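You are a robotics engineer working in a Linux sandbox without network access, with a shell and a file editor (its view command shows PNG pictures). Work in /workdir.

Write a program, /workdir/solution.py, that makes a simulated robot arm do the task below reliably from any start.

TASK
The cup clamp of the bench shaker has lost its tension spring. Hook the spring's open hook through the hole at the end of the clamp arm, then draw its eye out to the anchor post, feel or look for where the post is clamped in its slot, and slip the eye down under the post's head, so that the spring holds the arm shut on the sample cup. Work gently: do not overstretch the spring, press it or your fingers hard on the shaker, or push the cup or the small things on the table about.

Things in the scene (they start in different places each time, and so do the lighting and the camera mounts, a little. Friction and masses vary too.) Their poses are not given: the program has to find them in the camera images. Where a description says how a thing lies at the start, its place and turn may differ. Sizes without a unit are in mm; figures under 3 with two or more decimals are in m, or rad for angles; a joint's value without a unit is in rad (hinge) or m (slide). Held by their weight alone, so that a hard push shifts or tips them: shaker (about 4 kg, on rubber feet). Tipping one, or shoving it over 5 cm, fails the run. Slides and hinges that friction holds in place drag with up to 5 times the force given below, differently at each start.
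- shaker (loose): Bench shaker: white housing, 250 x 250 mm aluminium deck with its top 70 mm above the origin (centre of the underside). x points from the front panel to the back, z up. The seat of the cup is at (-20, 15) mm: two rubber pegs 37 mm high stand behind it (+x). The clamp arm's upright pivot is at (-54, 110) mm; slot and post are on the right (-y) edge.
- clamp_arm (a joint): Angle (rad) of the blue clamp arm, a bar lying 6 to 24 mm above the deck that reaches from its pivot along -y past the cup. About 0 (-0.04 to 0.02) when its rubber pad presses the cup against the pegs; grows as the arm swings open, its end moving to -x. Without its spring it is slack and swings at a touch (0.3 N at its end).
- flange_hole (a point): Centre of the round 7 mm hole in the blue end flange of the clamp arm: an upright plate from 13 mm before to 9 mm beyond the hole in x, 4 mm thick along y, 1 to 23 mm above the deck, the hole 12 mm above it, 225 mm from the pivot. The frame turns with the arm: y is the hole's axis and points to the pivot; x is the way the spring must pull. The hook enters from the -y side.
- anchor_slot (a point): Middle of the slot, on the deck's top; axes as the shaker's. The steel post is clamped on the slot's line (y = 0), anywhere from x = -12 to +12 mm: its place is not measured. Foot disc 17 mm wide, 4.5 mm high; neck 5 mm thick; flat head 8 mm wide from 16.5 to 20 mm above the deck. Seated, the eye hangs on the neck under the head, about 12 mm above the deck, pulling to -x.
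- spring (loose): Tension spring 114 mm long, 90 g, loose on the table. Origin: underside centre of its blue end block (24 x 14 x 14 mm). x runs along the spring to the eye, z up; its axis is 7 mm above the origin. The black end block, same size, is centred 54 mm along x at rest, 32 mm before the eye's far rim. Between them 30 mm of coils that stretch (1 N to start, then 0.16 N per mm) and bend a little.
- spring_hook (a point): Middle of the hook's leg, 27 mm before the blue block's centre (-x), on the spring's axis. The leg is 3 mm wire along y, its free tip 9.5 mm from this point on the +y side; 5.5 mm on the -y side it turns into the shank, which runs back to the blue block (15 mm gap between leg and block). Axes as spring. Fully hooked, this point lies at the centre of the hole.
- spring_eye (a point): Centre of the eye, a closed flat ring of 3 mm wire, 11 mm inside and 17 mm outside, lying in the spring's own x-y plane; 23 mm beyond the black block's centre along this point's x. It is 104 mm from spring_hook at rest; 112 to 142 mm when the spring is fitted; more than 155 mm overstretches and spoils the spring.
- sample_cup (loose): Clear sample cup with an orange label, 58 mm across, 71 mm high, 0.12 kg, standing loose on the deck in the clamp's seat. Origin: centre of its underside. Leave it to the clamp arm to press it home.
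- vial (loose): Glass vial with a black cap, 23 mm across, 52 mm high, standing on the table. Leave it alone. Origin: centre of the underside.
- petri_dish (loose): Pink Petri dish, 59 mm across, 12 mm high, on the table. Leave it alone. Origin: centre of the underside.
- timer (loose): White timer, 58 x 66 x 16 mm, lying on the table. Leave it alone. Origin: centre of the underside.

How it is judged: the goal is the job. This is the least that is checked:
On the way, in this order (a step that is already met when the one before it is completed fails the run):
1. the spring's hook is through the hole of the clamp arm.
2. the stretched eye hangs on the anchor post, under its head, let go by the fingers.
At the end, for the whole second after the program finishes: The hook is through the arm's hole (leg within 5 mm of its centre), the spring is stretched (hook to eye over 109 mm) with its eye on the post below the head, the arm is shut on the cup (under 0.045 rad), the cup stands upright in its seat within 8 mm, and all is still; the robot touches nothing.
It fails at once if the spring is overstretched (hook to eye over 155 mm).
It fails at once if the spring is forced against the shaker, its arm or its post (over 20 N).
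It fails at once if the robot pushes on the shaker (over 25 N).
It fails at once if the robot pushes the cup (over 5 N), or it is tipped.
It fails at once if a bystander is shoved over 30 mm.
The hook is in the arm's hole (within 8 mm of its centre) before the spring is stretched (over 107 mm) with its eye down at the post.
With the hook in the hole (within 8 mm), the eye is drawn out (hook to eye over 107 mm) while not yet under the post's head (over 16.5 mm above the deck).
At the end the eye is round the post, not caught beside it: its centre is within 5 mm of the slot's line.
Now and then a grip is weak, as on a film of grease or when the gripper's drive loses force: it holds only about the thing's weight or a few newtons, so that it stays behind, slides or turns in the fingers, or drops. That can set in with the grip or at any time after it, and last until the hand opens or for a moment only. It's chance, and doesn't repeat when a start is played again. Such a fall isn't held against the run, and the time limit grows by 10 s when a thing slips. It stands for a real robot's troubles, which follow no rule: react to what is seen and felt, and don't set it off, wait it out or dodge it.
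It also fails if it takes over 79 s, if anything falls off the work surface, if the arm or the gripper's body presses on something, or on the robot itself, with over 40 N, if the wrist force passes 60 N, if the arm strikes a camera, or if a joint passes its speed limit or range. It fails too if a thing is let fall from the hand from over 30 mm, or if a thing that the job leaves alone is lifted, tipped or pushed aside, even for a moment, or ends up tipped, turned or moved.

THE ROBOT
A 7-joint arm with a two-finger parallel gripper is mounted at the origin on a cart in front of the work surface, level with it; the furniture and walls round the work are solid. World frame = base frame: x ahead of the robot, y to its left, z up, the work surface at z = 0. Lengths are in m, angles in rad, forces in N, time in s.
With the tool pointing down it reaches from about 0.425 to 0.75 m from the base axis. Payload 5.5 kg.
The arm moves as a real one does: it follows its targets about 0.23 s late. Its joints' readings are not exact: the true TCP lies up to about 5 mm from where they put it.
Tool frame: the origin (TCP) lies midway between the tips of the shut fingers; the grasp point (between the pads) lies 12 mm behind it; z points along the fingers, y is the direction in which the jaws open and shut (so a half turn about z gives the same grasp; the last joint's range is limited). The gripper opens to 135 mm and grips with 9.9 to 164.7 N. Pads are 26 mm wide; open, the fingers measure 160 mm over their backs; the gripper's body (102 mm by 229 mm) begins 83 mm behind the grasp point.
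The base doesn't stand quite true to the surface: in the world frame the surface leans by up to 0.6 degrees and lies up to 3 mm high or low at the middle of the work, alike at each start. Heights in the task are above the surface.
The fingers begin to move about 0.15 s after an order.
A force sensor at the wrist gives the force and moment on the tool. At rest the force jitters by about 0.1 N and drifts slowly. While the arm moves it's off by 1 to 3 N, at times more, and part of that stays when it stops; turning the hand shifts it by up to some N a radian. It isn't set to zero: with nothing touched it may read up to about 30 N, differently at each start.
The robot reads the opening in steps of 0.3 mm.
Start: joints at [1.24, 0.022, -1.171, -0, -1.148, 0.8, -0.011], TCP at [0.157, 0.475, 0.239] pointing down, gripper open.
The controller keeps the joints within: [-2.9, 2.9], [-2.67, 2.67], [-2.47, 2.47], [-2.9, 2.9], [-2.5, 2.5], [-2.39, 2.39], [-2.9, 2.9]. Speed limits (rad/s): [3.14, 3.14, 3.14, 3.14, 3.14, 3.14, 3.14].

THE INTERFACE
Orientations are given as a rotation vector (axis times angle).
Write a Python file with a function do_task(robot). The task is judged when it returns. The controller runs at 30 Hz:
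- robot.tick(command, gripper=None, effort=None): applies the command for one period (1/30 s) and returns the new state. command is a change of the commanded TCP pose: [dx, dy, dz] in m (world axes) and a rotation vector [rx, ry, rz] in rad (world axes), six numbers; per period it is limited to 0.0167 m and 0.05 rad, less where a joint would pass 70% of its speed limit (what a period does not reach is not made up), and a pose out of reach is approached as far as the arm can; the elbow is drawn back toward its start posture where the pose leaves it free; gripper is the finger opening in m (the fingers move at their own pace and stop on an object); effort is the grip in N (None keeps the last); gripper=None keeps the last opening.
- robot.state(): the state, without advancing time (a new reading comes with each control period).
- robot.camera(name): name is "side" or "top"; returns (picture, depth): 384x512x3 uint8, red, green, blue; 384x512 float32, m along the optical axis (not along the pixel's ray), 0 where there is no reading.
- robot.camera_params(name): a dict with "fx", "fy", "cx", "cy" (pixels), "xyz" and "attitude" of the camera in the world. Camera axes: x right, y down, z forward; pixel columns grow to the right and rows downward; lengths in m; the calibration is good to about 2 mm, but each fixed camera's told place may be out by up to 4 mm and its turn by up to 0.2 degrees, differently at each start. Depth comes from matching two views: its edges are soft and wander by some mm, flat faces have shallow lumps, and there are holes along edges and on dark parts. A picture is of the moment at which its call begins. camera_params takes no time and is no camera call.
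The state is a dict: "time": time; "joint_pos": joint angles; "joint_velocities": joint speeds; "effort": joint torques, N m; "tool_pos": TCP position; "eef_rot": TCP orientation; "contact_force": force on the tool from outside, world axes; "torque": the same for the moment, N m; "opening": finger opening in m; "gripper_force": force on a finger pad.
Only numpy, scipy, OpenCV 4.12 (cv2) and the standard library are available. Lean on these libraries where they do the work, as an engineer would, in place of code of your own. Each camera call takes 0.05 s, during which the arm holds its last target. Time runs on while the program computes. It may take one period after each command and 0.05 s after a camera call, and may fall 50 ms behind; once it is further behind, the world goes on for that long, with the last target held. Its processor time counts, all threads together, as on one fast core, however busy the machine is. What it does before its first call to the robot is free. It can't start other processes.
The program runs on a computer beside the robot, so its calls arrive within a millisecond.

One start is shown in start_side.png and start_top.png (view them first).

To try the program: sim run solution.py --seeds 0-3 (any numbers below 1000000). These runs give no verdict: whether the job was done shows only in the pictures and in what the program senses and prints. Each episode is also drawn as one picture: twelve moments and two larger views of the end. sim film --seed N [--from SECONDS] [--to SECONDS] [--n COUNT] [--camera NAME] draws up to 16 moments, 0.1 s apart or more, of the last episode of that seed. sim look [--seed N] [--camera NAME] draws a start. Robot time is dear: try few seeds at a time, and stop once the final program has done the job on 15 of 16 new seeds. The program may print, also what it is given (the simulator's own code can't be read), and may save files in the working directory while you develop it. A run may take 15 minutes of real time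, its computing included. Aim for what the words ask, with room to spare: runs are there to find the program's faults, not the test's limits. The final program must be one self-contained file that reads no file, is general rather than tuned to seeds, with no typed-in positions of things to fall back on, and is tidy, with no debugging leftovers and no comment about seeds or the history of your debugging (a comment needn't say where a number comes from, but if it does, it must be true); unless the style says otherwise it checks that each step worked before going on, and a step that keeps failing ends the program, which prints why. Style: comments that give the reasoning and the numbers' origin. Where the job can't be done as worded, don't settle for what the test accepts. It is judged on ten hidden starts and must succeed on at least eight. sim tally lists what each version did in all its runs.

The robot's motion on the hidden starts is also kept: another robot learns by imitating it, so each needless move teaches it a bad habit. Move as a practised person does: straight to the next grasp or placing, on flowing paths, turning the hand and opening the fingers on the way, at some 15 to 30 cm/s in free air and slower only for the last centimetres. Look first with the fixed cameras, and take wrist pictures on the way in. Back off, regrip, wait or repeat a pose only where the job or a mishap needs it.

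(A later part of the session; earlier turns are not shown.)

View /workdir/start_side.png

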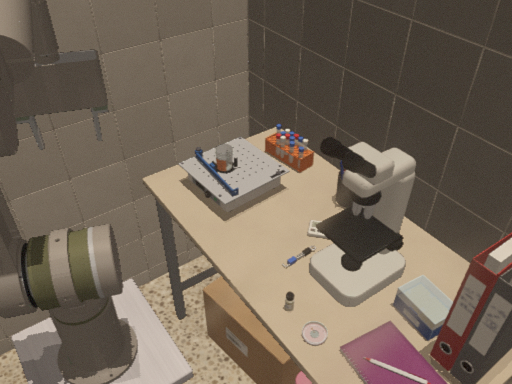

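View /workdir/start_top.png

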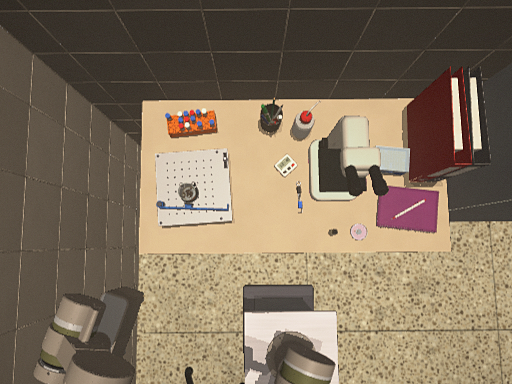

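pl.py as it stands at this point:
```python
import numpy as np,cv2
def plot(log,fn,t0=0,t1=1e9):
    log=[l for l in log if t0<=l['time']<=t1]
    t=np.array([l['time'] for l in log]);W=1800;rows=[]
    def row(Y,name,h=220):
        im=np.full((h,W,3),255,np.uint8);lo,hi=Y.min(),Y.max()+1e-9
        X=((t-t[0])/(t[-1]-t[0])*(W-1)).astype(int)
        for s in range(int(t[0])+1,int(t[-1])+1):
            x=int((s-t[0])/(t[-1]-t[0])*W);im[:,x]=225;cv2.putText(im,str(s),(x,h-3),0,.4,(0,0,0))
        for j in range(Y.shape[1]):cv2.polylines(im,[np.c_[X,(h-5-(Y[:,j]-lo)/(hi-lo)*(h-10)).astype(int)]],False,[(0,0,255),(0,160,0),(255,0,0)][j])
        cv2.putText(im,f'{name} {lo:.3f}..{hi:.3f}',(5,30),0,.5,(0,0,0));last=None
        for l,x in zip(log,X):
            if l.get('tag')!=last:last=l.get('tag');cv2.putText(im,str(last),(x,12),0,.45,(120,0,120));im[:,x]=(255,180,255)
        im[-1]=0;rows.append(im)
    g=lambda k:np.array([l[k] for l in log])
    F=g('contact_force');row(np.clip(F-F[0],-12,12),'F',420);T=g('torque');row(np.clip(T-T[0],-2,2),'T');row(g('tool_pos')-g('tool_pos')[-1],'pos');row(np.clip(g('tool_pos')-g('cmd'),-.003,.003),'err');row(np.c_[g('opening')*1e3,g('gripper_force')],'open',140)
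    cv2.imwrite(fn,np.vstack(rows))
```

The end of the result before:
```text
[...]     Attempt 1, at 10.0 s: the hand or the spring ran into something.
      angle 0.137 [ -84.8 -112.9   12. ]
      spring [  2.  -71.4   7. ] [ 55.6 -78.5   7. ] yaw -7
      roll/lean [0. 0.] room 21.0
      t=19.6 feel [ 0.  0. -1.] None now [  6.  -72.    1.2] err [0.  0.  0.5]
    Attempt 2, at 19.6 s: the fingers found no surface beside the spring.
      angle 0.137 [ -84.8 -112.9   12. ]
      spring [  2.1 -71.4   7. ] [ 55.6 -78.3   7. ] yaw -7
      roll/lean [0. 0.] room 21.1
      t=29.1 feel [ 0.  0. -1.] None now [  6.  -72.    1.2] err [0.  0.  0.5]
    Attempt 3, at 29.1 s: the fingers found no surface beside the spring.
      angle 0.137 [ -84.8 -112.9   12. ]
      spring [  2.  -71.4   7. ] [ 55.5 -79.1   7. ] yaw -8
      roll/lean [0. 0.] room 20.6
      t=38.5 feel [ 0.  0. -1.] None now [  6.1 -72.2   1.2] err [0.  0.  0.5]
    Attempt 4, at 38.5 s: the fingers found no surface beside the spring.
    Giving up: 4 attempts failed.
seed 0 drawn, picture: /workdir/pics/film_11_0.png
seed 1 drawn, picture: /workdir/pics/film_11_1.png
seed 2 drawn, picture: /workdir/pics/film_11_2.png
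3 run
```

```bash
cd /workdir; cat > p.py <<'E'
import pickle,sys,numpy as np
from pl import plot
d=pickle.load(open(f'logs/{sys.argv[1]}.pkl','rb'));a=[float(x) for x in sys.argv[2:4]] or [0,1e9]
if len(sys.argv)>4:
    np.set_printoptions(suppress=True,linewidth=200,precision=1)
    for l in d['log']:
        if a[0]<=l['time']<=a[1]:print('%.2f'%l['time'],l['tag'],l['ref']*1e3,l['tool_pos']*1e3,l['contact_force'],l['trim']*1e3,'%.1f %.0f'%(l['opening']*1e3,l['gripper_force']))
else:plot(d['log'],'b.png',*a)
E
python3 p.py 747702 4 5.6 t; python3 p.py 438509 17.2 19 t;  python3 p.py 970951
```

View /workdir/b.png

View /workdir/pics/film_11_1.png

```text
4.03 feel [-104.8 -249.   -64.1] [-104.6 -249.2  -61.1] [ 2.7  4.4 -7.2] [-0.   0.2  0. ] 32.0 0
4.06 feel [-104.8 -249.   -64.4] [-104.6 -249.3  -61.4] [ 1.2  4.1 -1.4] [-0.1  0.2  0. ] 32.0 3
4.09 feel [-104.8 -249.   -57.9] [-104.5 -249.2  -61.6] [-1.6  4.   4.4] [-0.1  0.2  0. ] 32.0 6
4.12 feel [-104.8 -249.   -57.9] [-104.5 -249.3  -61.6] [-2.8  3.7  5.8] [-0.1  0.2  0. ] 32.0 7
4.16 feel [-104.8 -249.   -57.9] [-104.5 -249.3  -61.7] [-2.7  3.4  5.8] [-0.1  0.2  0. ] 32.0 7
4.19 pick_up [-104.8 -249.   -62.9] [-104.5 -249.3  -66.6] [-2.9  3.6  5.8] [-0.1  0.2  0. ] 32.0 7
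4.22 pick_up [-104.8 -249.   -62.9] [-104.5 -249.3  -66.6] [-2.6  3.6  5.8] [-0.1  0.2  0. ] 32.0 7
4.26 pick_up [-104.8 -249.   -62.9] [-104.5 -249.3  -66.6] [-2.5  3.7  5.7] [-0.1  0.2  0. ] 32.0 7
4.29 grip [-104.8 -249.   -62.9] [-104.4 -249.2  -66.6] [-2.9  3.8  5.6] [-0.1  0.2  0. ] 32.0 7
4.33 grip [-104.8 -249.   -62.9] [-104.4 -249.3  -66.6] [-2.7  3.7  5.5] [-0.1  0.2  0. ] 32.0 7
4.36 grip [-104.8 -249.   -62.9] [-104.5 -249.2  -66.6] [-2.6  3.9  5.7] [-0.1  0.2  0. ] 32.0 7
4.39 grip [-104.8 -249.   -62.9] [-104.5 -249.2  -66.6] [-2.6  3.6  5.8] [-0.1  0.2  0. ] 32.0 7
4.42 grip [-104.8 -249.   -62.9] [-104.4 -249.2  -66.6] [-0.4  3.9  3.9] [-0.1  0.2  0. ] 31.2 6
4.46 grip [-104.8 -249.   -62.9] [-104.3 -249.2  -66.5] [3.2 4.4 3. ] [-0.1  0.2  0. ] 27.7 5
4.49 grip [-104.8 -249.   -62.9] [-104.3 -249.2  -66.5] [2.8 4.4 2.6] [-0.1  0.2  0. ] 22.6 5
4.53 grip [-104.8 -249.   -62.9] [-104.3 -249.2  -66.6] [2.7 4.5 3.1] [-0.1  0.2  0. ] 16.5 5
4.56 grip [-104.8 -249.   -62.9] [-104.3 -249.2  -66.5] [3.3 3.4 2.5] [-0.1  0.2  0. ] 13.5 67
4.59 grip [-104.8 -249.   -62.9] [-104.3 -249.3  -66.5] [3.3 3.3 2.4] [-0.1  0.2  0. ] 13.5 67
4.62 grip [-104.8 -249.   -62.9] [-104.3 -249.3  -66.5] [3.  3.1 2.5] [-0.1  0.2  0. ] 13.5 67
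4.66 grip [-104.8 -249.   -62.9] [-104.3 -249.3  -66.5] [3.2 3.2 2.7] [-0.1  0.2  0. ] 13.5 67
4.69 move [-140.  -254.9  -58.4] [-139.3 -255.   -63. ] [3.1 3.2 2.6] [-0.1  0.2  0. ] 13.5 67
4.72 move [-140.3 -254.9  -57.3] [-139.3 -255.   -63. ] [3.3 3.3 2.4] [-0.1  0.2  0. ] 13.5 67
4.76 move [-140.8 -255.   -55.6] [-139.3 -255.   -63. ] [3.2 3.2 2.4] [-0.1  0.2  0. ] 13.5 67
4.79 move [-141.4 -255.1  -53.4] [-139.3 -255.   -63. ] [3.1 3.1 2.6] [-0.1  0.2  0. ] 13.5 67
4.83 move [-142.1 -255.1  -50.7] [-139.3 -255.   -63. ] [3.  3.2 2.5] [-0.1  0.2  0. ] 13.5 67
4.86 move [-142.9 -255.1  -47.5] [-139.3 -255.   -62.9] [ 2.4  2.9 -1.8] [-0.1  0.2  0. ] 13.5 64
4.89 move [-143.9 -255.1  -43.7] [-139.3 -255.   -62.6] [ 4.   4.3 -8.9] [-0.1  0.2  0. ] 13.5 59
4.92 move [-144.9 -255.   -39.4] [-139.8 -255.1  -61.8] [ 3.9  4.3 -9.3] [-0.1  0.2  0. ] 13.5 59
4.96 move [-145.9 -254.7  -34.5] [-140.8 -255.1  -60. ] [ 3.1  4.  -9.4] [-0.1  0.2  0. ] 13.5 59
4.99 move [-147.  -254.3  -29.1] [-142.  -255.2  -57.6] [ 3.7  3.9 -9.2] [-0.1  0.2  0. ] 13.5 59
5.03 move [-147.9 -253.6  -23.2] [-143.  -255.2  -54.5] [ 3.1  3.8 -9.5] [-0.1  0.2  0. ] 13.5 59
5.06 move [-143.1 -255.   -58.5] [-143.6 -255.2  -50.6] [ 3.1  2.6 -9.9] [-0.1  0.2  0. ] 13.5 59
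5.09 move [-143.1 -255.   -58.5] [-144.2 -254.9  -46.5] [ 2.1  4.  -7.9] [-0.1  0.2  0. ] 13.5 59
5.12 move [-143.1 -255.   -58.5] [-144.4 -254.7  -43.2] [ 1.4  3.6 -6.8] [-0.1  0.2  0. ] 13.5 59
5.16 move [-143.1 -255.   -58.5] [-144.5 -254.4  -41.2] [ 1.9  3.2 -7.7] [-0.1  0.2  0. ] 13.5 59
5.19 move [-143.1 -255.   -58.5] [-144.4 -254.1  -40.2] [ 2.8  3.1 -7.3] [-0.1  0.2  0. ] 13.5 59
5.22 move [-143.1 -255.   -58.5] [-144.5 -253.9  -39.7] [ 3.3  3.7 -7.6] [-0.1  0.2  0. ] 13.5 59
5.26 move [-143.1 -255.   -58.5] [-144.6 -253.8  -39.4] [ 3.   3.6 -7.9] [-0.1  0.2  0. ] 13.5 59
5.29 move [-143.1 -255.   -58.5] [-144.8 -253.6  -39.2] [ 2.9  3.7 -8.1] [-0.1  0.2  0. ] 13.5 59
5.33 move [-143.1 -255.   -58.5] [-144.8 -253.5  -39.1] [ 3.1  4.  -8.6] [-0.1  0.2  0. ] 13.5 59
5.36 move [-143.1 -255.   -58.5] [-144.9 -253.4  -39. ] [ 2.9  4.1 -8. ] [-0.1  0.2  0. ] 13.5 59
5.39 move [-143.1 -255.   -58.1] [-144.9 -253.3  -38.9] [ 2.8  4.1 -8.3] [-0.1  0.2  0. ] 13.5 59
5.42 move [-143.1 -255.   -57.3] [-144.9 -253.2  -38.9] [ 3.   3.9 -8.3] [-0.1  0.2  0. ] 13.5 59
5.46 move [-143.1 -255.   -55.9] [-145.  -253.2  -38.8] [ 2.9  3.6 -8.2] [-0.1  0.2  0. ] 13.5 59
5.49 move [-143.1 -255.   -53.9] [-145.1 -253.   -38.7] [ 3.4  3.7 -8.1] [-0.1  0.2  0. ] 13.5 59
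5.53 move [-143.1 -255.   -51.4] [-145.3 -253.   -38.7] [ 3.3  3.6 -8.2] [-0.1  0.2  0. ] 13.5 59
5.56 move [-143.1 -255.   -48.4] [-145.8 -253.   -38.6] [ 2.6  4.  -8.9] [-0.1  0.2  0. ] 13.5 59
5.59 move [-143.1 -255.   -44.8] [-146. -253.  -38.] [ 2.1  4.1 -9. ] [-0.1  0.2  0. ] 13.5 59
17.22 pick_up [  6.  -72.   12.8] [  3.5 -71.7  59.2] [-0.7 -1.4 -7.5] [-0.1 -0.2  0. ] 32.0 0
17.25 pick_up [  6. -72.  11.] [  3.6 -71.8  53.8] [-0.2 -1.5 -7.2] [-0.1 -0.2  0. ] 32.0 0
17.28 pick_up [  6.  -72.    9.7] [  3.8 -71.7  48.8] [-0.2 -1.7 -6.4] [-0.1 -0.2  0. ] 32.0 0
17.32 pick_up [  6. -72.   9.] [  4.  -71.7  44.1] [-0.  -1.  -6.3] [-0.1 -0.2  0. ] 32.0 0
17.35 feel [  6.  -72.    8.7] [  4.2 -71.7  39.9] [-0.5 -0.4 -7.6] [-0.1 -0.2  0. ] 32.0 0
17.38 feel [  6.  -72.    8.3] [  4.3 -71.7  36.2] [-0.8 -1.  -7.1] [-0.1 -0.2  0. ] 32.0 0
17.42 feel [  6. -72.   8.] [  4.3 -71.7  33.1] [-0.2 -1.6 -7.4] [-0.1 -0.2  0. ] 32.0 0
17.45 feel [  6.  -72.    7.7] [  4.2 -71.7  30.5] [ 0.  -1.5 -8.2] [-0.1 -0.2  0. ] 32.0 0
17.48 feel [  6.  -72.    7.3] [  4.3 -71.7  28.3] [-0.1 -2.2 -7.7] [-0.1 -0.2  0. ] 32.0 0
17.52 feel [  6. -72.   7.] [  4.3 -71.7  26.5] [-0.2 -1.9 -6.9] [ 0.  -0.3  0. ] 32.0 0
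17.55 feel [  6.  -72.    6.7] [  4.2 -71.7  25. ] [-0.3 -1.7 -6.7] [ 0.1 -0.3  0. ] 32.0 0
17.58 feel [  6.  -72.    6.3] [  4.3 -71.8  23.9] [ 0.1 -2.2 -6.4] [ 0.2 -0.3  0. ] 32.0 0
17.62 feel [  6. -72.   6.] [  4.3 -71.7  22.8] [-0.  -2.3 -6.1] [ 0.3 -0.3  0. ] 32.0 0
17.65 feel [  6.  -72.    5.7] [  4.4 -71.7  22. ] [-0.2 -2.2 -6.4] [ 0.4 -0.3  0. ] 32.0 0
17.68 feel [  6.  -72.    5.3] [  4.4 -71.7  21.2] [-0.6 -2.1 -7. ] [ 0.4 -0.3  0. ] 32.0 0
17.72 feel [  6. -72.   5.] [  4.5 -71.8  20.5] [-0.3 -2.2 -6.7] [ 0.5 -0.3  0. ] 32.0 0
17.75 feel [  6.  -72.    4.7] [  4.6 -71.8  20. ] [-0.7 -2.  -7.3] [ 0.5 -0.3  0. ] 32.0 0
17.78 feel [  6.  -72.    4.3] [  4.6 -71.8  19.5] [-0.9 -1.9 -6.6] [ 0.6 -0.3  0. ] 32.0 0
17.82 feel [  6. -72.   4.] [  4.6 -71.7  18.9] [-0.1 -2.  -6.6] [ 0.7 -0.3  0. ] 32.0 0
17.85 feel [  6.  -72.    3.7] [  4.8 -71.8  18.5] [-0.5 -2.  -6.3] [ 0.7 -0.3  0. ] 32.0 0
17.88 feel [  6.  -72.    3.3] [  4.8 -71.8  18. ] [-0.5 -2.  -6.7] [ 0.7 -0.4  0. ] 32.0 0
17.92 feel [  6. -72.   3.] [  4.9 -71.9  17.6] [-0.5 -2.4 -6.4] [ 0.8 -0.4  0. ] 32.0 0
17.95 feel [  6.  -72.    2.7] [  4.9 -71.8  17.2] [-0.6 -2.2 -6.6] [ 0.8 -0.4  0. ] 32.0 0
17.98 feel [  6.  -72.    2.3] [  5.  -71.8  16.8] [-0.5 -1.7 -6.3] [ 0.9 -0.4  0. ] 32.0 0
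18.02 feel [  6. -72.   2.] [  5.  -71.8  16.4] [-0.5 -2.5 -6.1] [ 0.9 -0.4  0. ] 32.0 0
18.05 feel [  6.  -72.    1.7] [  5.1 -71.9  16. ] [-0.1 -2.1 -6.2] [ 0.9 -0.4  0. ] 32.0 0
18.08 feel [  6.  -72.    1.3] [  5.2 -71.9  15.7] [-0.1 -1.9 -6.2] [ 1.  -0.4  0. ] 32.0 0
18.12 feel [  6. -72.   1.] [  5.2 -71.9  15.4] [-0.  -1.8 -6.4] [ 1.  -0.4  0. ] 32.0 0
18.15 feel [  6.  -72.    0.7] [  5.2 -71.8  15. ] [-0.2 -1.9 -6.8] [ 1.  -0.4  0. ] 32.0 0
18.18 feel [  6.  -72.    0.3] [  5.3 -71.9  14.6] [ 0.  -2.  -6.3] [ 1.1 -0.4  0. ] 32.0 0
18.22 feel [  6. -72.   0.] [  5.3 -71.9  14.3] [-0.  -1.7 -6.1] [ 1.1 -0.4  0. ] 32.0 0
18.25 feel [  6.  -72.   -0.3] [  5.4 -71.9  13.9] [-0.1 -1.6 -5.9] [ 1.1 -0.4  0. ] 32.0 0
18.28 feel [  6.  -72.   -0.7] [  5.4 -71.9  13.6] [-0.2 -1.5 -6.1] [ 1.1 -0.4  0. ] 32.0 0
18.32 feel [  6. -72.  -1.] [  5.4 -71.9  13.3] [ 0.2 -1.6 -6.4] [ 1.2 -0.4  0. ] 32.0 0
18.35 feel [  6.  -72.   -1.3] [  5.5 -71.9  12.9] [ 0.  -1.9 -6.4] [ 1.2 -0.4  0. ] 32.0 0
18.38 feel [  6.  -72.   -1.7] [  5.6 -71.9  12.6] [ 0.  -2.  -6.2] [ 1.2 -0.4  0. ] 32.0 0
18.42 feel [  6. -72.  -2.] [  5.5 -71.9  12.3] [-0.6 -2.  -6.5] [ 1.2 -0.4  0. ] 32.0 0
18.45 feel [  6.  -72.   -2.3] [  5.5 -72.   11.9] [-0.3 -1.6 -6.3] [ 1.2 -0.4  0. ] 32.0 0
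18.48 feel [  6.  -72.   -2.7] [  5.6 -71.9  11.6] [-0.3 -1.6 -6.6] [ 1.3 -0.4  0. ] 32.0 0
18.52 feel [  6. -72.  -3.] [  5.6 -72.   11.2] [-0.4 -1.3 -7. ] [ 1.3 -0.4  0. ] 32.0 0
18.55 feel [  6.  -72.   -3.3] [  5.6 -71.9  10.9] [-0.6 -1.4 -7. ] [ 1.3 -0.4  0. ] 32.0 0
18.58 feel [  6.  -72.   -3.7] [  5.6 -71.9  10.5] [-0.6 -1.6 -6.6] [ 1.3 -0.4  0. ] 32.0 0
18.62 feel [  6. -72.  -4.] [  5.7 -71.9  10.3] [-0.8 -2.  -6.6] [ 1.3 -0.4  0. ] 32.0 0
18.65 feel [  6.  -72.   -4.3] [  5.7 -71.9   9.9] [-0.3 -1.8 -6.5] [ 1.3 -0.4  0. ] 32.0 0
18.68 feel [  6.  -72.   -4.7] [  5.7 -71.9   9.6] [ 0.1 -2.1 -6.5] [ 1.3 -0.4  0. ] 32.0 0
18.72 feel [  6. -72.  -5.] [  5.8 -71.9   9.2] [-0.2 -1.8 -6.6] [ 1.3 -0.4  0. ] 32.0 0
18.75 feel [  6.  -72.   -5.3] [  5.7 -71.9   8.9] [-0.2 -1.9 -6.7] [ 1.4 -0.4  0. ] 32.0 0
18.78 feel [  6.  -72.   -5.7] [  5.7 -71.9   8.6] [-0.1 -1.5 -6.5] [ 1.4 -0.4  0. ] 32.0 0
18.82 feel [  6. -72.  -6.] [  5.8 -71.9   8.3] [-0.1 -1.6 -6.4] [ 1.4 -0.4  0. ] 32.0 0
18.85 feel [  6.  -72.   -6.3] [  5.8 -71.9   7.9] [-0.  -1.7 -6.6] [ 1.4 -0.4  0. ] 32.0 0
18.88 feel [  6.  -72.   -6.7] [  5.8 -71.9   7.6] [-0.2 -1.8 -6.8] [ 1.4 -0.4  0. ] 32.0 0
18.92 feel [  6. -72.  -7.] [  5.8 -71.9   7.3] [-0.5 -1.7 -6.5] [ 1.4 -0.4  0. ] 32.0 0
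18.95 feel [  6.  -72.   -7.3] [  5.8 -71.9   6.9] [-0.3 -1.3 -6.7] [ 1.4 -0.4  0. ] 32.0 0
18.98 feel [  6.  -72.   -7.7] [  5.8 -72.    6.6] [-0.7 -1.4 -6.8] [ 1.4 -0.4  0. ] 32.0 0
```

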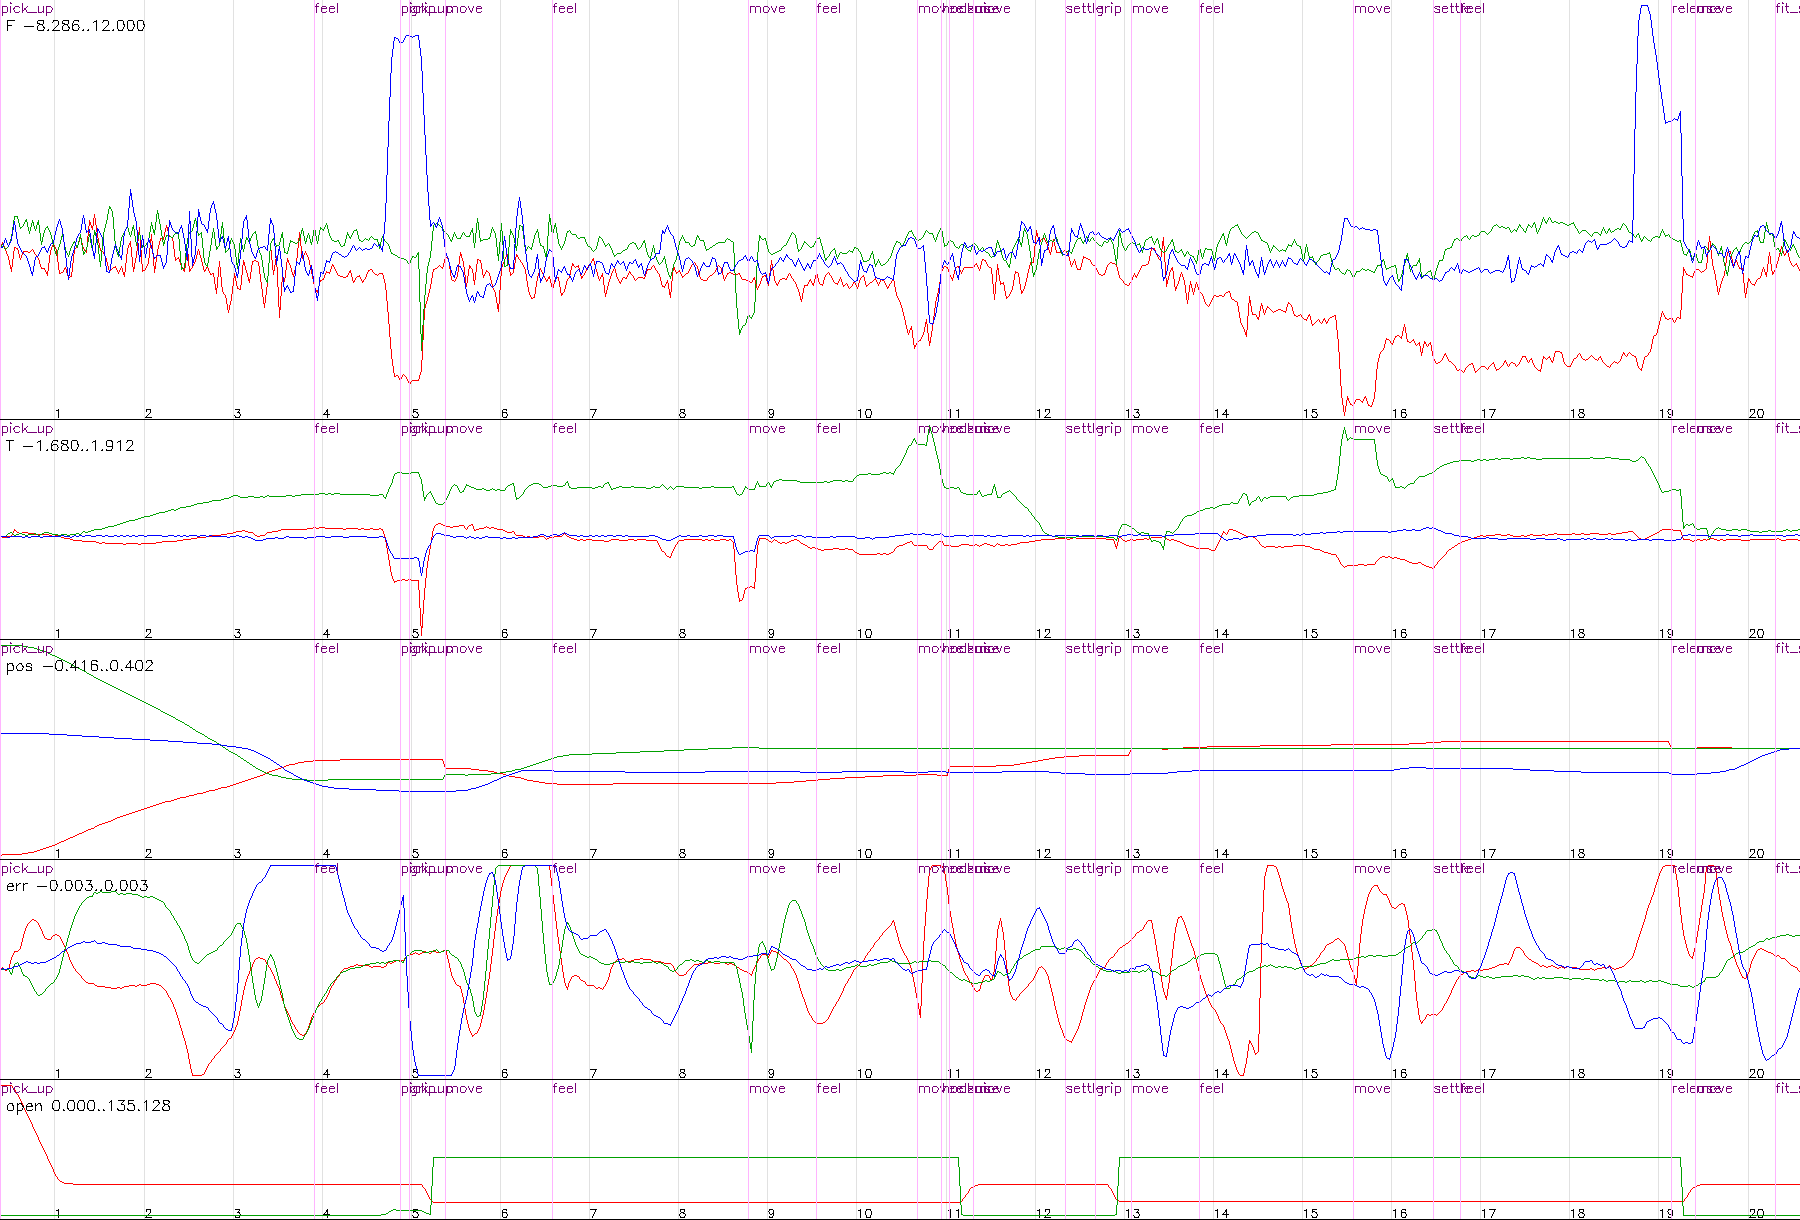

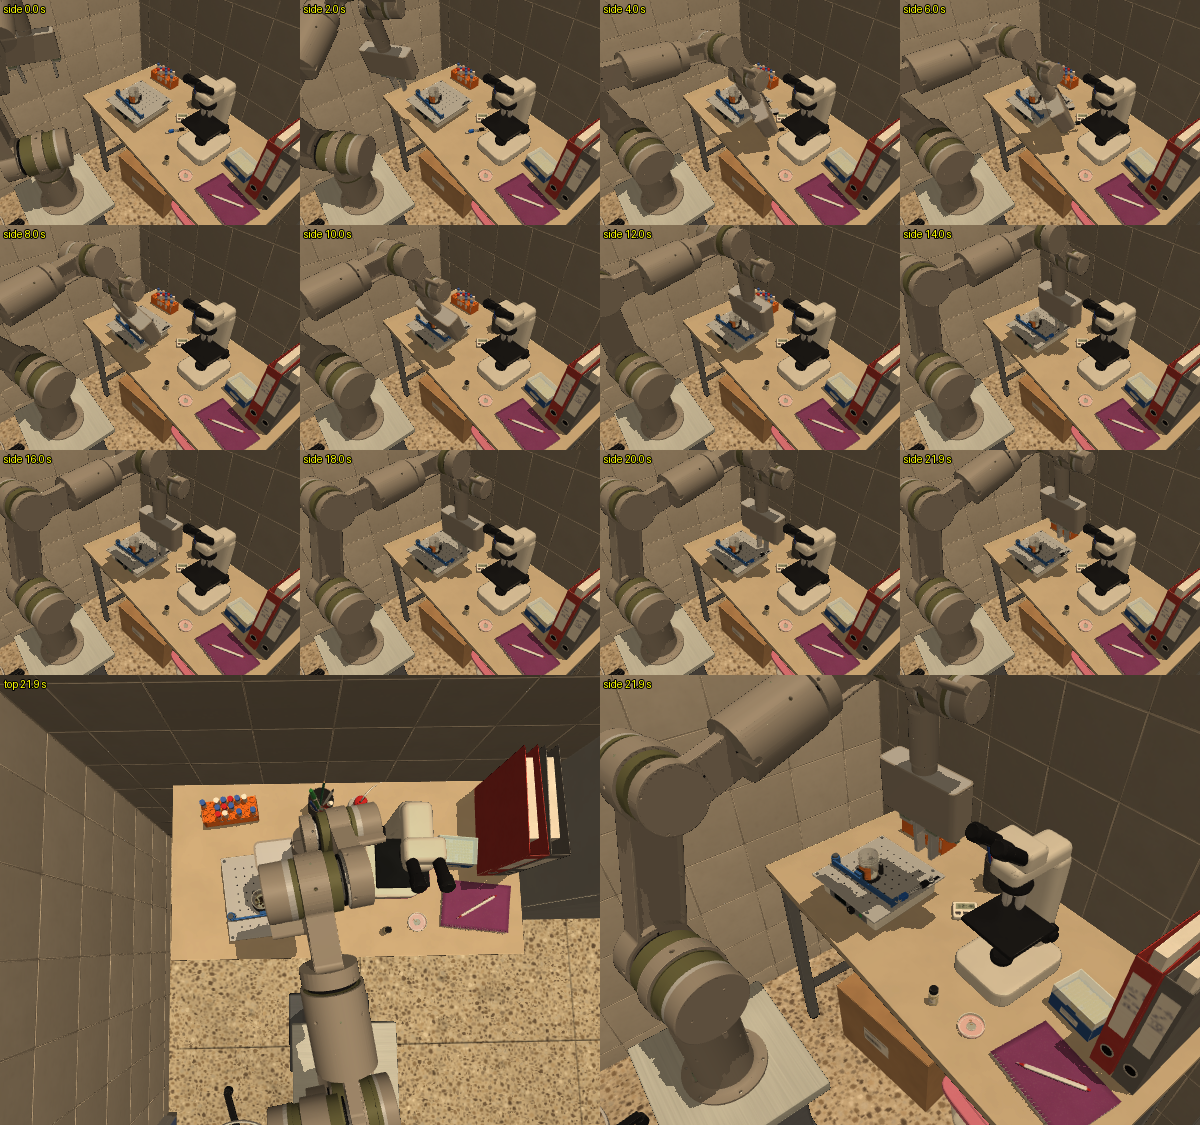

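```bash
cd /workdir; python3 p.py 970951 6.2 9.0 t | awk 'NR%3==0'; python3 p.py 970951 10.2 19.4 t | awk 'NR%2==0'
```

```text
6.28 move [ -83.4 -161.9   12.7] [ -64.2 -189.4   18.3] [-0.9 -4.7 -2.2] [-0.1 -0.2 -0. ] 13.5 59
6.38 move [ -84.2 -150.1   12.1] [ -72.8 -177.9   18.8] [-2.3 -3.9 -3.3] [-0.1 -0.2 -0. ] 13.5 59
6.48 move [ -83.8 -142.9   12. ] [ -78.  -165.8   18.3] [-1.2 -4.4 -3.5] [-0.1 -0.2 -0. ] 13.5 59
6.58 feel [ -83.6 -140.3   12. ] [ -81.4 -154.4   16.4] [-1.9 -3.9 -2.4] [-0.1 -0.2 -0. ] 13.5 59
6.68 feel [ -83.4 -138.8   12. ] [ -83.5 -145.    14.2] [-2.2 -4.6 -3.3] [-0.1 -0.2 -0. ] 13.5 59
6.78 feel [ -83.2 -137.3   12. ] [ -84.  -140.3   13.3] [-1.3 -3.6 -3.5] [-0.  -0.2 -0.2] 13.5 59
6.88 feel [ -83.  -135.8   12. ] [ -83.7 -138.8   13.3] [-0.7 -4.  -3.2] [ 0.  -0.2 -0.3] 13.5 59
6.98 feel [ -82.8 -134.3   12. ] [ -83.8 -137.4   13.3] [-0.8 -4.4 -3.2] [ 0.1 -0.2 -0.5] 13.5 59
7.08 feel [ -82.7 -132.8   12. ] [ -83.8 -135.9   13.5] [-0.9 -4.5 -2.8] [ 0.2 -0.2 -0.7] 13.5 59
7.18 feel [ -82.5 -131.3   12. ] [ -83.6 -134.5   13.7] [-2.2 -4.4 -3.4] [ 0.3 -0.2 -0.9] 13.5 59
7.28 feel [ -82.3 -129.8   12. ] [ -82.7 -133.    13.2] [-0.8 -4.9 -3.1] [ 0.3 -0.2 -1.1] 13.5 59
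7.38 feel [ -82.1 -128.3   12. ] [ -82.2 -131.5   12.3] [-1.3 -4.6 -2.8] [ 0.3 -0.2 -1.2] 13.5 59
7.48 feel [ -82.  -126.9   12. ] [ -82.  -130.    11.5] [-1.2 -4.2 -2.9] [ 0.2 -0.2 -1.1] 13.5 59
7.58 feel [ -81.8 -125.4   12. ] [ -81.7 -128.6   10.9] [-1.3 -4.4 -2.9] [ 0.2 -0.2 -1. ] 13.5 59
7.68 feel [ -81.6 -123.9   12. ] [ -81.6 -127.    10.5] [-0.9 -5.  -2.7] [ 0.1 -0.2 -0.8] 13.5 59
7.78 feel [ -81.4 -122.4   12. ] [ -81.5 -125.6   10.1] [-1.2 -5.3 -2.4] [ 0.1 -0.2 -0.5] 13.5 59
7.88 feel [ -81.3 -120.9   12. ] [ -81.4 -124.2    9.8] [-1.4 -5.6 -1. ] [ 0.  -0.2 -0.3] 13.5 59
7.98 feel [ -81.1 -119.4   12. ] [ -81.5 -122.8   10.1] [-1.1 -5.  -2.1] [ 0.  -0.2 -0. ] 13.5 59
8.08 feel [ -80.9 -117.9   12. ] [ -81.4 -121.    10.8] [-1.1 -4.2 -2.7] [ 0.1 -0.2  0.1] 13.5 59
8.18 feel [ -80.7 -116.4   12. ] [ -81.  -119.5   11.7] [-0.6 -4.4 -3. ] [ 0.1 -0.2  0.2] 13.5 59
8.28 feel [ -80.6 -114.9   12. ] [ -80.8 -118.1   12.1] [-1.4 -4.1 -2.8] [ 0.  -0.2  0.1] 13.5 59
8.38 feel [ -80.4 -113.4   12. ] [ -80.5 -116.6   12.4] [-1.1 -4.4 -2.6] [-0.  -0.2  0.1] 13.5 59
8.48 feel [ -80.2 -112.    12. ] [ -80.3 -115.1   12.6] [-0.8 -4.2 -3.3] [-0.  -0.2 -0. ] 13.5 59
8.58 feel [ -80.  -110.5   12. ] [ -80.2 -113.6   12.6] [-1.1 -4.1 -3.2] [-0.1 -0.2 -0.1] 13.5 59
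8.68 feel [ -80.6 -115.2   12. ] [ -80.2 -112.7   12.5] [-1.1 -8.8 -2.8] [-0.1 -0.2 -0.1] 13.5 59
8.78 move [ -80.5 -115.2   12. ] [ -80.1 -112.6   12.5] [-1.5 -7.8 -2.8] [-0.1 -0.2 -0.1] 13.5 59
8.88 move [ -79.5 -115.3   12. ] [ -80.1 -112.9   12.5] [-1.9 -5.  -2.8] [-0.1 -0.2 -0.1] 13.5 59
8.98 move [ -77.6 -115.4   12. ] [ -80.  -114.3   12.5] [-1.2 -4.  -3.3] [-0.1 -0.2 -0.1] 13.5 59
10.25 feel [ -49.9 -116.2   12. ] [ -52.4 -115.9   12.5] [-1.7 -5.1 -3.6] [-0.1 -0.2 -0.4] 13.5 59
10.32 feel [ -48.9 -116.2   12. ] [ -51.2 -115.9   12.5] [-1.5 -5.3 -3.7] [-0.1 -0.2 -0.5] 13.5 59
10.38 feel [ -47.9 -116.2   12. ] [ -50.  -115.8   12.5] [-1.6 -4.9 -3.6] [-0.1 -0.2 -0.5] 13.5 59
10.45 feel [ -46.9 -116.2   12. ] [ -49.2 -115.9   12.4] [-2.2 -4.2 -2.5] [-0.1 -0.3 -0.6] 13.5 59
10.52 feel [ -45.9 -116.2   12. ] [ -48.7 -115.9   12.2] [-2.9 -4.4 -2. ] [-0.1 -0.3 -0.6] 13.5 59
10.58 feel [ -51.9 -116.2   12. ] [ -48.  -115.9   12.2] [-4.1 -3.7 -1.6] [-0.1 -0.3 -0.6] 13.5 59
10.65 feel [ -51.9 -116.2   12. ] [ -47.7 -115.9   12. ] [-4.8 -3.9 -1.7] [-0.1 -0.3 -0.6] 13.5 59
10.72 move [ -51.7 -114.9   11.8] [ -47.5 -114.6   12. ] [-4.4 -4.1 -2.2] [-0.1 -0.3 -0.6] 13.5 59
10.78 move [ -51.7 -114.9   11.3] [ -47.6 -114.6   12. ] [-3.4 -3.6 -3.6] [-0.1 -0.3 -0.6] 13.5 59
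10.85 move [ -51.7 -114.9   10.7] [ -47.4 -114.6   12.7] [-3.8 -3.8 -5.9] [-0.1 -0.3 -0.6] 13.5 59
10.92 move [ -51.7 -114.9   10.5] [ -47.9 -114.7   12.7] [-2.  -3.7 -4.7] [-0.1 -0.3 -0.6] 13.5 59
10.98 hook_in [ -51.7 -114.9   10.5] [ -48.7 -114.8   12.5] [-0.7 -4.4 -2.7] [-0.1 -0.3 -0.6] 13.5 59
11.05 release [ -14.5 -114.9   10.5] [ -12.7 -114.9   11.9] [-1.1 -4.1 -2.8] [-0.1 -0.3 -0.6] 13.5 59
11.12 release [ -14.5 -114.9   10.5] [ -13.7 -115.1   11.3] [-0.8 -4.4 -3.2] [-0.1 -0.3 -0.6] 13.5 59
11.18 release [ -14.5 -114.9   10.5] [ -14.3 -115.2   10.9] [-1.1 -4.3 -2.4] [-0.1 -0.3 -0.6] 14.2 0
11.25 release [ -14.5 -114.9   10.5] [ -14.7 -115.2   10.7] [-0.8 -4.5 -2.1] [-0.1 -0.3 -0.6] 22.9 0
11.32 move [ -14.4 -114.9   10.6] [ -15.  -115.3   10.4] [-0.8 -4.2 -1.9] [-0.1 -0.3 -0.6] 29.7 0
11.38 move [ -13.6 -114.9   11.4] [ -15.1 -115.3   10.3] [-0.9 -4.6 -2.2] [-0.1 -0.3 -0.6] 31.5 0
11.45 move [ -11.7 -114.9   12.5] [ -14.7 -115.2   10.5] [-0.4 -4.7 -2.2] [-0.1 -0.3 -0.6] 31.8 0
11.52 move [  -8.9 -114.9   13.3] [ -14.6 -115.2   10.6] [-0.8 -4.9 -2.1] [-0.1 -0.3 -0.6] 32.0 0
11.58 move [  -5.5 -114.9   13.7] [ -12.5 -114.9   11.5] [-0.7 -4.1 -2.3] [-0.1 -0.3 -0.6] 32.0 0
11.65 move [  -1.9 -114.9   13.8] [ -11.  -115.1   12.5] [-1.6 -5.1 -2.1] [-0.1 -0.3 -0.6] 32.0 0
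11.72 move [   1.7 -114.9   13.6] [ -10.2 -115.    12.6] [-2.2 -5.5 -2.4] [-0.1 -0.3 -0.6] 32.0 0
11.78 move [   5.4 -114.9   13.2] [  -7.4 -114.7   13.4] [-1.  -4.3 -2.6] [-0.1 -0.3 -0.6] 32.0 0
11.85 move [   9.3 -115.    12.6] [  -3.8 -114.6   14.2] [-2.1 -4.4 -0.8] [-0.1 -0.3 -0.6] 32.0 0
11.92 move [  13.4 -115.    11.8] [  -0.1 -114.5   14.7] [-1.2 -3.9 -1.3] [-0.1 -0.3 -0.6] 32.0 0
11.98 move [  17.9 -115.    10.6] [   3.8 -114.4   14.8] [-0.6 -5.9 -1.8] [-0.1 -0.3 -0.6] 32.0 0
12.05 move [  22.1 -115.     9. ] [   7.9 -114.4   14.5] [ 0.4 -4.6 -1.6] [-0.1 -0.3 -0.6] 32.0 0
12.12 move [  25.2 -115.     7.1] [  12.  -114.3   13.5] [ 0.6 -3.8 -2.2] [-0.1 -0.3 -0.6] 32.0 0
12.18 move [  27.2 -115.     5.4] [  15.8 -114.3   11.9] [-0.2 -4.1 -1.2] [-0.1 -0.3 -0.6] 32.0 0
12.25 move [  28.3 -115.     4.1] [  19.1 -114.3   10. ] [-0.  -4.  -1.8] [-0.1 -0.3 -0.6] 32.0 0
12.32 move [  28.6 -115.     3.5] [  21.9 -114.4    8.2] [-0.1 -4.9 -2.4] [-0.1 -0.3 -0.6] 32.0 0
12.38 settle [  28.6 -115.     3.5] [  24.  -114.4    6.7] [-0.2 -4.6 -2.5] [-0.1 -0.3 -0.6] 32.0 0
12.45 settle [  28.6 -115.     3.5] [  25.5 -114.4    5.6] [-0.4 -4.4 -1.5] [-0.1 -0.3 -0.6] 32.0 0
12.52 settle [  28.6 -115.     3.5] [  26.7 -114.5    4.8] [-0.9 -4.  -0.9] [-0.1 -0.3 -0.6] 32.0 0
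12.58 settle [  28.6 -115.     3.5] [  27.4 -114.6    4.3] [-0.4 -3.9 -1.9] [ 0.1 -0.4 -0.7] 32.0 0
12.65 settle [  28.6 -115.     3.5] [  27.9 -114.7    4. ] [-0.6 -4.  -1.3] [ 0.1 -0.4 -0.8] 32.0 0
12.72 grip [  28.6 -115.     3.5] [  28.3 -114.8    3.8] [-1.1 -4.3 -1.4] [ 0.1 -0.4 -0.8] 32.0 0
12.78 grip [  28.6 -115.     3.5] [  28.6 -115.     3.6] [-1.1 -4.2 -1.7] [ 0.1 -0.4 -0.8] 32.0 0
12.85 grip [  28.6 -115.     3.5] [  28.9 -115.     3.6] [-0.5 -4.  -1.6] [ 0.1 -0.4 -0.8] 27.7 0
12.92 grip [  28.6 -115.     3.5] [  29.1 -115.1    3.5] [-0.6 -5.3 -1.4] [ 0.1 -0.4 -0.8] 16.5 0
12.98 grip [  28.6 -115.     3.5] [  29.3 -115.1    3.5] [-1.4 -4.4 -1.4] [ 0.1 -0.4 -0.8] 13.7 60
13.05 grip [  28.6 -115.     3.5] [  29.4 -115.1    3.5] [-1.7 -4.4 -1.1] [ 0.1 -0.4 -0.8] 13.7 60
13.12 move [  54.  -115.     7.3] [  55. -115.    7.] [-1.1 -4.3 -1.7] [ 0.1 -0.4 -0.8] 13.7 60
13.18 move [  54.1 -115.     8. ] [  55.1 -115.1    7.1] [-1.  -4.3 -2.3] [ 0.1 -0.4 -0.8] 13.7 60
13.25 move [  54.1 -115.     9.1] [  55.3 -115.     7.2] [-0.7 -4.1 -2.2] [ 0.1 -0.4 -0.8] 13.7 60
13.32 move [  54.4 -115.    10.7] [  55.4 -115.     7.5] [ 0.1 -3.9 -2.1] [ 0.1 -0.4 -0.8] 13.7 60
13.38 move [  54.9 -115.    12.6] [  54.5 -115.1    7.2] [-0.3 -4.  -2.4] [ 0.1 -0.4 -0.8] 13.7 60
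13.45 move [  55.9 -115.    14.7] [  53.5 -115.2    7.1] [ 0.7 -4.7 -3.7] [ 0.1 -0.4 -0.8] 13.7 60
13.52 move [  57.7 -115.    16.5] [  53.9 -115.1    9.2] [-1.1 -4.3 -2.5] [ 0.1 -0.4 -0.8] 13.7 60
13.58 move [  59.6 -115.    17.5] [  55.8 -115.    11.8] [-1.9 -4.7 -2.6] [ 0.1 -0.4 -0.8] 13.7 60
13.65 move [  61.3 -115.    18. ] [  57.2 -114.9   13.7] [-1.1 -4.6 -3. ] [ 0.1 -0.4 -0.8] 13.7 60
13.72 move [  62.6 -115.    18.2] [  58.2 -114.8   15.2] [-2.6 -4.7 -3.2] [ 0.1 -0.4 -0.8] 13.7 60
13.78 move [  63.6 -115.    18.2] [  59.5 -114.6   16.3] [-2.1 -4.9 -2.9] [ 0.1 -0.4 -0.8] 13.7 60
13.85 feel [  64.2 -115.    18.2] [  60.5 -114.6   16.9] [-2.  -4.5 -3.5] [ 0.1 -0.4 -0.8] 13.7 60
13.92 feel [  64.7 -115.    18.2] [  61.3 -114.5   17.3] [-2.6 -4.5 -2.9] [ 0.1 -0.4 -0.8] 13.7 60
13.98 feel [  65.2 -115.    18.2] [  62.  -114.5   17.4] [-2.5 -4.6 -2.5] [ 0.1 -0.4 -0.8] 13.7 60
14.05 feel [  65.8 -115.    18.2] [  62.5 -114.5   17.5] [-2.2 -4.3 -2.6] [ 0.1 -0.5 -0.7] 13.7 60
14.12 feel [  66.3 -115.    18.2] [  62.8 -115.2   17.6] [-2.3 -3.8 -2.9] [ 0.1 -0.5 -0.6] 13.7 60
14.18 feel [  66.8 -115.    18.2] [  62.9 -115.5   17.6] [-2.  -3.7 -2.4] [ 0.1 -0.4 -0.6] 13.7 60
14.25 feel [  67.4 -115.    18.2] [  62.9 -115.5   17.6] [-2.4 -3.4 -2.4] [ 0.1 -0.3 -0.5] 13.7 60
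14.32 feel [  67.9 -115.    18.2] [  62.9 -115.4   17.6] [-3.5 -3.7 -3. ] [ 0.1 -0.3 -0.5] 13.7 60
14.38 feel [  60.8 -115.    18.2] [  64.  -115.2   18.3] [-4.2 -4.  -2. ] [ 0.1 -0.3 -0.5] 13.7 60
14.45 feel [  60.8 -115.    18.2] [  65.  -115.1   18.9] [-3.1 -3.7 -2.7] [ 0.1 -0.3 -0.5] 13.7 60
14.52 feel [  63.8 -115.    18.2] [  65.4 -115.    18.9] [-3.4 -3.8 -3.6] [ 0.1 -0.3 -0.5] 13.7 60
14.58 feel [  64.4 -115.    18.2] [  66.3 -114.9   19. ] [-3.1 -4.2 -3.4] [ 0.1 -0.3 -0.5] 13.7 60
14.65 feel [  64.9 -115.    18.2] [  66.5 -114.8   19. ] [-2.9 -4.7 -2.7] [ 0.1 -0.3 -0.6] 13.7 60
14.72 feel [  65.4 -115.    18.2] [  66.5 -114.9   19.1] [-2.9 -4.5 -2.7] [ 0.1 -0.3 -0.7] 13.7 60
14.78 feel [  66.  -115.    18.2] [  66.5 -114.9   19.1] [-2.9 -4.6 -2.7] [ 0.1 -0.4 -0.7] 13.7 60
14.85 feel [  66.5 -115.    18.2] [  66.6 -114.9   19.1] [-2.5 -4.3 -2.6] [ 0.1 -0.4 -0.8] 13.7 60
14.92 feel [  67.  -115.    18.2] [  66.1 -114.9   19. ] [-3.2 -4.1 -2.9] [ 0.1 -0.4 -0.8] 13.7 60
14.98 feel [  67.6 -115.    18.2] [  66.  -114.9   18.7] [-3.1 -4.4 -2.7] [ 0.1 -0.4 -0.9] 13.7 60
15.05 feel [  68.1 -115.    18.2] [  66.3 -114.9   18.3] [-3.4 -4.3 -3. ] [ 0.1 -0.4 -0.9] 13.7 60
15.12 feel [  68.6 -115.    18.2] [  67.  -114.9   18.2] [-3.7 -4.9 -2.7] [ 0.1 -0.4 -0.8] 13.7 60
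15.18 feel [  69.2 -115.    18.2] [  67.7 -114.8   18. ] [-3.4 -5.1 -3.1] [ 0.1 -0.4 -0.8] 13.7 60
15.25 feel [  69.7 -115.    18.2] [  68.5 -114.8   18. ] [-3.3 -4.8 -3.3] [ 0.1 -0.5 -0.8] 13.7 60
15.32 feel [  70.2 -115.    18.2] [  69.2 -114.7   18. ] [-3.3 -4.7 -3.4] [ 0.1 -0.5 -0.7] 13.7 60
15.38 feel [  70.8 -115.    18.2] [  69.9 -114.6   18. ] [-3.2 -5.6 -2.6] [ 0.1 -0.5 -0.7] 13.7 60
15.45 feel [  71.3 -115.    18.2] [  70.3 -114.6   17.9] [-7.1 -5.7 -1.7] [ 0.1 -0.5 -0.7] 13.7 60
15.52 feel [  67.8 -115.    18.2] [  70.5 -114.6   17.8] [-7.2 -5.5 -0.7] [ 0.1 -0.5 -0.7] 13.7 60
15.58 move [  67.8 -115.    18.4] [  70.5 -114.6   17.8] [-7.6 -6.  -1.1] [ 0.1 -0.5 -0.7] 13.7 60
15.65 move [  67.8 -115.    19. ] [  70.4 -114.6   17.7] [-7.3 -5.6 -1.2] [ 0.1 -0.5 -0.7] 13.7 60
15.72 move [  67.9 -115.    20.1] [  70.4 -114.6   17.7] [-7.2 -5.6 -1.2] [ 0.1 -0.5 -0.7] 13.7 60
15.78 move [  68.1 -115.    21.7] [  70.5 -114.6   17.7] [-7.7 -5.7 -1.3] [ 0.1 -0.5 -0.7] 13.7 60
15.85 move [  68.7 -115.    23.7] [  70.4 -114.6   17.8] [-5.5 -5.4 -1.2] [ 0.1 -0.5 -0.7] 13.7 60
15.92 move [  69.9 -115.    25.8] [  70.1 -114.6   17.7] [-4.8 -5.1 -3.7] [ 0.1 -0.5 -0.7] 13.7 60
15.98 move [  72.  -115.    27.4] [  70.1 -114.6   18.7] [-4.4 -5.5 -3.6] [ 0.1 -0.5 -0.7] 13.7 60
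16.05 move [  74.6 -115.    28. ] [  70.4 -114.6   21.2] [-4.2 -5.4 -3.9] [ 0.1 -0.5 -0.7] 13.7 60
16.12 move [  77.2 -115.    28. ] [  71.6 -114.5   24.7] [-4.3 -5.9 -4.2] [ 0.1 -0.5 -0.7] 13.7 60
16.18 move [  79.4 -115.    27.8] [  73.1 -114.4   27.7] [-4.4 -4.8 -2.7] [ 0.1 -0.5 -0.7] 13.7 60
16.25 move [  81.2 -115.    27.4] [  74.  -114.2   28.4] [-4.4 -5.3 -3.4] [ 0.1 -0.5 -0.7] 13.7 60
16.32 move [  82.3 -115.    26.9] [  74.8 -114.2   28.1] [-4.5 -5.  -3.3] [ 0.1 -0.5 -0.7] 13.7 60
16.38 move [  82.8 -115.    26.3] [  77.  -114.    27.9] [-4.4 -5.8 -3.5] [ 0.1 -0.5 -0.7] 13.7 60
16.45 move [  82.8 -115.    26. ] [  79.  -113.9   27.4] [-4.5 -5.6 -3.6] [ 0.1 -0.5 -0.7] 13.7 60
16.52 settle [  82.8 -115.    26. ] [  80.3 -113.9   26.9] [-5.5 -5.6 -3.6] [ 0.1 -0.5 -0.7] 13.7 60
16.58 settle [  82.8 -115.    26. ] [  81.2 -114.3   26.4] [-5.4 -5.1 -3.7] [ 0.1 -0.5 -0.7] 13.7 60
16.65 settle [  82.8 -115.    26. ] [  81.8 -114.6   26.1] [-5.4 -4.5 -3.3] [ 0.1 -0.5 -0.7] 13.7 60
16.72 settle [  82.8 -115.    26. ] [  82.3 -114.8   26.1] [-5.6 -4.1 -3.2] [ 0.2 -0.6 -0.7] 13.7 60
16.78 feel [  82.8 -115.    25.6] [  82.5 -115.    26. ] [-5.8 -4.2 -3.4] [ 0.2 -0.6 -0.7] 13.7 60
16.85 feel [  82.8 -115.    24.8] [  82.7 -115.1   25.9] [-5.7 -3.9 -3.3] [ 0.2 -0.6 -0.7] 13.7 60
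16.92 feel [  82.8 -115.    24. ] [  82.8 -115.2   25.7] [-5.5 -3.9 -3.2] [ 0.2 -0.6 -0.7] 13.7 60
16.98 feel [  82.8 -115.    23.2] [  82.8 -115.2   25.6] [-5.9 -3.9 -3.1] [ 0.2 -0.6 -0.7] 13.7 60
17.05 feel [  82.8 -115.    22.4] [  82.8 -115.3   25.4] [-5.7 -3.7 -3.2] [ 0.2 -0.5 -0.7] 13.7 60
17.12 feel [  82.8 -115.    21.6] [  82.9 -115.3   25.2] [-5.6 -3.7 -3.4] [ 0.2 -0.5 -0.7] 13.7 60
17.18 feel [  82.8 -115.    20.8] [  82.9 -115.3   25. ] [-5.9 -3.3 -3.2] [ 0.2 -0.5 -0.7] 13.7 60
17.25 feel [  82.8 -115.    20. ] [  83.  -115.3   24.9] [-5.6 -3.4 -3.3] [ 0.2 -0.5 -0.7] 13.7 60
17.32 feel [  82.8 -115.    19.2] [  83.  -115.3   24.7] [-5.7 -3.5 -2.5] [ 0.1 -0.4 -0.7] 13.7 60
17.38 feel [  82.8 -115.    18.4] [  83.5 -115.3   23.9] [-5.6 -3.6 -3.7] [ 0.1 -0.4 -0.7] 13.7 60
17.45 feel [  82.8 -115.    17.6] [  83.6 -115.3   22.5] [-5.6 -3.4 -2.6] [ 0.  -0.4 -0.7] 13.7 60
17.52 feel [  82.8 -115.    16.8] [  83.5 -115.3   21.1] [-5.2 -3.7 -3.2] [-0.1 -0.4 -0.7] 13.7 60
17.58 feel [  82.8 -115.    16. ] [  83.3 -115.3   19.8] [-5.3 -3.5 -3. ] [-0.1 -0.3 -0.7] 13.7 60
17.65 feel [  82.8 -115.    15.2] [  83.2 -115.3   18.6] [-5.8 -3.8 -3. ] [-0.1 -0.3 -0.7] 13.7 60
17.72 feel [  82.8 -115.    14.4] [  83.1 -115.3   17.6] [-5.2 -3.  -3. ] [-0.1 -0.3 -0.7] 13.7 60
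17.78 feel [  82.8 -115.    13.6] [  83.  -115.4   16.6] [-5.2 -3.  -2.6] [-0.2 -0.2 -0.7] 13.7 60
17.85 feel [  82.8 -115.    12.8] [  83.  -115.3   15.7] [-5.  -3.2 -2.3] [-0.2 -0.2 -0.7] 13.7 60
17.92 feel [  82.8 -115.    12. ] [  83.  -115.3   14.9] [-5.  -3.2 -2.4] [-0.2 -0.2 -0.7] 13.7 60
17.98 feel [  82.8 -115.    11.2] [  83.  -115.4   14. ] [-5.7 -3.4 -2.6] [-0.2 -0.2 -0.7] 13.7 60
18.05 feel [  82.8 -115.    11. ] [  82.9 -115.4   13.2] [-5.4 -3.3 -2.3] [-0.2 -0.1 -0.7] 13.7 60
18.12 feel [  82.8 -115.    11. ] [  82.9 -115.4   12.3] [-5.  -3.8 -2.2] [-0.2 -0.1 -0.7] 13.7 60
18.18 feel [  82.8 -115.    11. ] [  82.9 -115.4   11.8] [-5.4 -3.6 -1.9] [-0.2 -0.1 -0.7] 13.7 60
18.25 feel [  82.8 -115.    11. ] [  82.9 -115.4   11.5] [-5.2 -3.9 -1.9] [-0.2 -0.  -0.7] 13.7 60
18.32 feel [  82.8 -115.    11. ] [  82.9 -115.4   11.3] [-5.4 -3.7 -2.2] [-0.2  0.  -0.7] 13.7 60
18.38 feel [  82.6 -115.    11. ] [  82.9 -115.4   11.2] [-5.5 -3.5 -1.9] [-0.2  0.  -0.7] 13.7 60
18.45 feel [  82. -115.   11.] [  83.  -115.4   11.1] [-5.8 -3.6 -1.8] [-0.2  0.  -0.7] 13.7 60
18.52 feel [  81.5 -115.    11. ] [  82.8 -115.3   10.8] [-5.5 -3.6 -1.7] [-0.2  0.  -0.7] 13.7 60
18.58 feel [  81. -115.   11.] [  82.6 -115.4   10.4] [-5.4 -3.6 -2.1] [-0.2  0.1 -0.6] 13.7 60
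18.65 feel [  80.4 -115.    11. ] [  82.3 -115.4    9.8] [-5.2 -3.4 -2. ] [-0.2  0.1 -0.5] 13.7 60
18.72 feel [  79.9 -115.    11. ] [  82.  -115.5    9.1] [-5.1 -3.8 -1.9] [-0.2  0.1 -0.3] 13.7 60
18.78 feel [  79.4 -115.    11. ] [  82.1 -115.5    8.8] [-5.8 -3.8  9. ] [-0.2  0.2 -0.1] 13.7 60
18.85 feel [  78.8 -115.    11. ] [  82.  -115.5    8.7] [-5.3 -3.9 12.2] [-0.2  0.2  0.1] 13.7 60
18.92 feel [  78.3 -115.    11. ] [  82.  -115.5    8.8] [-5.  -4.2  9.4] [-0.2  0.3  0.3] 13.7 60
18.98 feel [  77.8 -115.    11. ] [  82.  -115.5    8.9] [-4.1 -3.9  7.3] [-0.2  0.3  0.5] 13.7 60
19.05 feel [  82. -115.   11.] [  82.  -115.5    8.9] [-3.  -3.6  5.1] [-0.2  0.3  0.6] 13.7 60
19.12 feel [  82. -115.   11.] [  82.  -115.5    9. ] [-3.4 -3.8  4.2] [-0.2  0.3  0.6] 13.7 60
19.18 release [  56.9 -115.     6. ] [  56.9 -115.5    3.9] [-3.5 -4.1  4.3] [-0.2  0.3  0.6] 13.7 60
19.25 release [  56.9 -115.     6. ] [  56.9 -115.5    3.9] [-3.3 -4.1  4.6] [-0.2  0.3  0.6] 13.7 60
19.32 release [  56.9 -115.     6. ] [  56.9 -115.5    3.8] [-1.1 -4.9 -2.1] [-0.2  0.3  0.6] 18.0 0
19.38 release [  56.9 -115.     6. ] [  56.9 -115.5    3.9] [-1.3 -5.1 -2.8] [-0.2  0.3  0.6] 27.7 0
```

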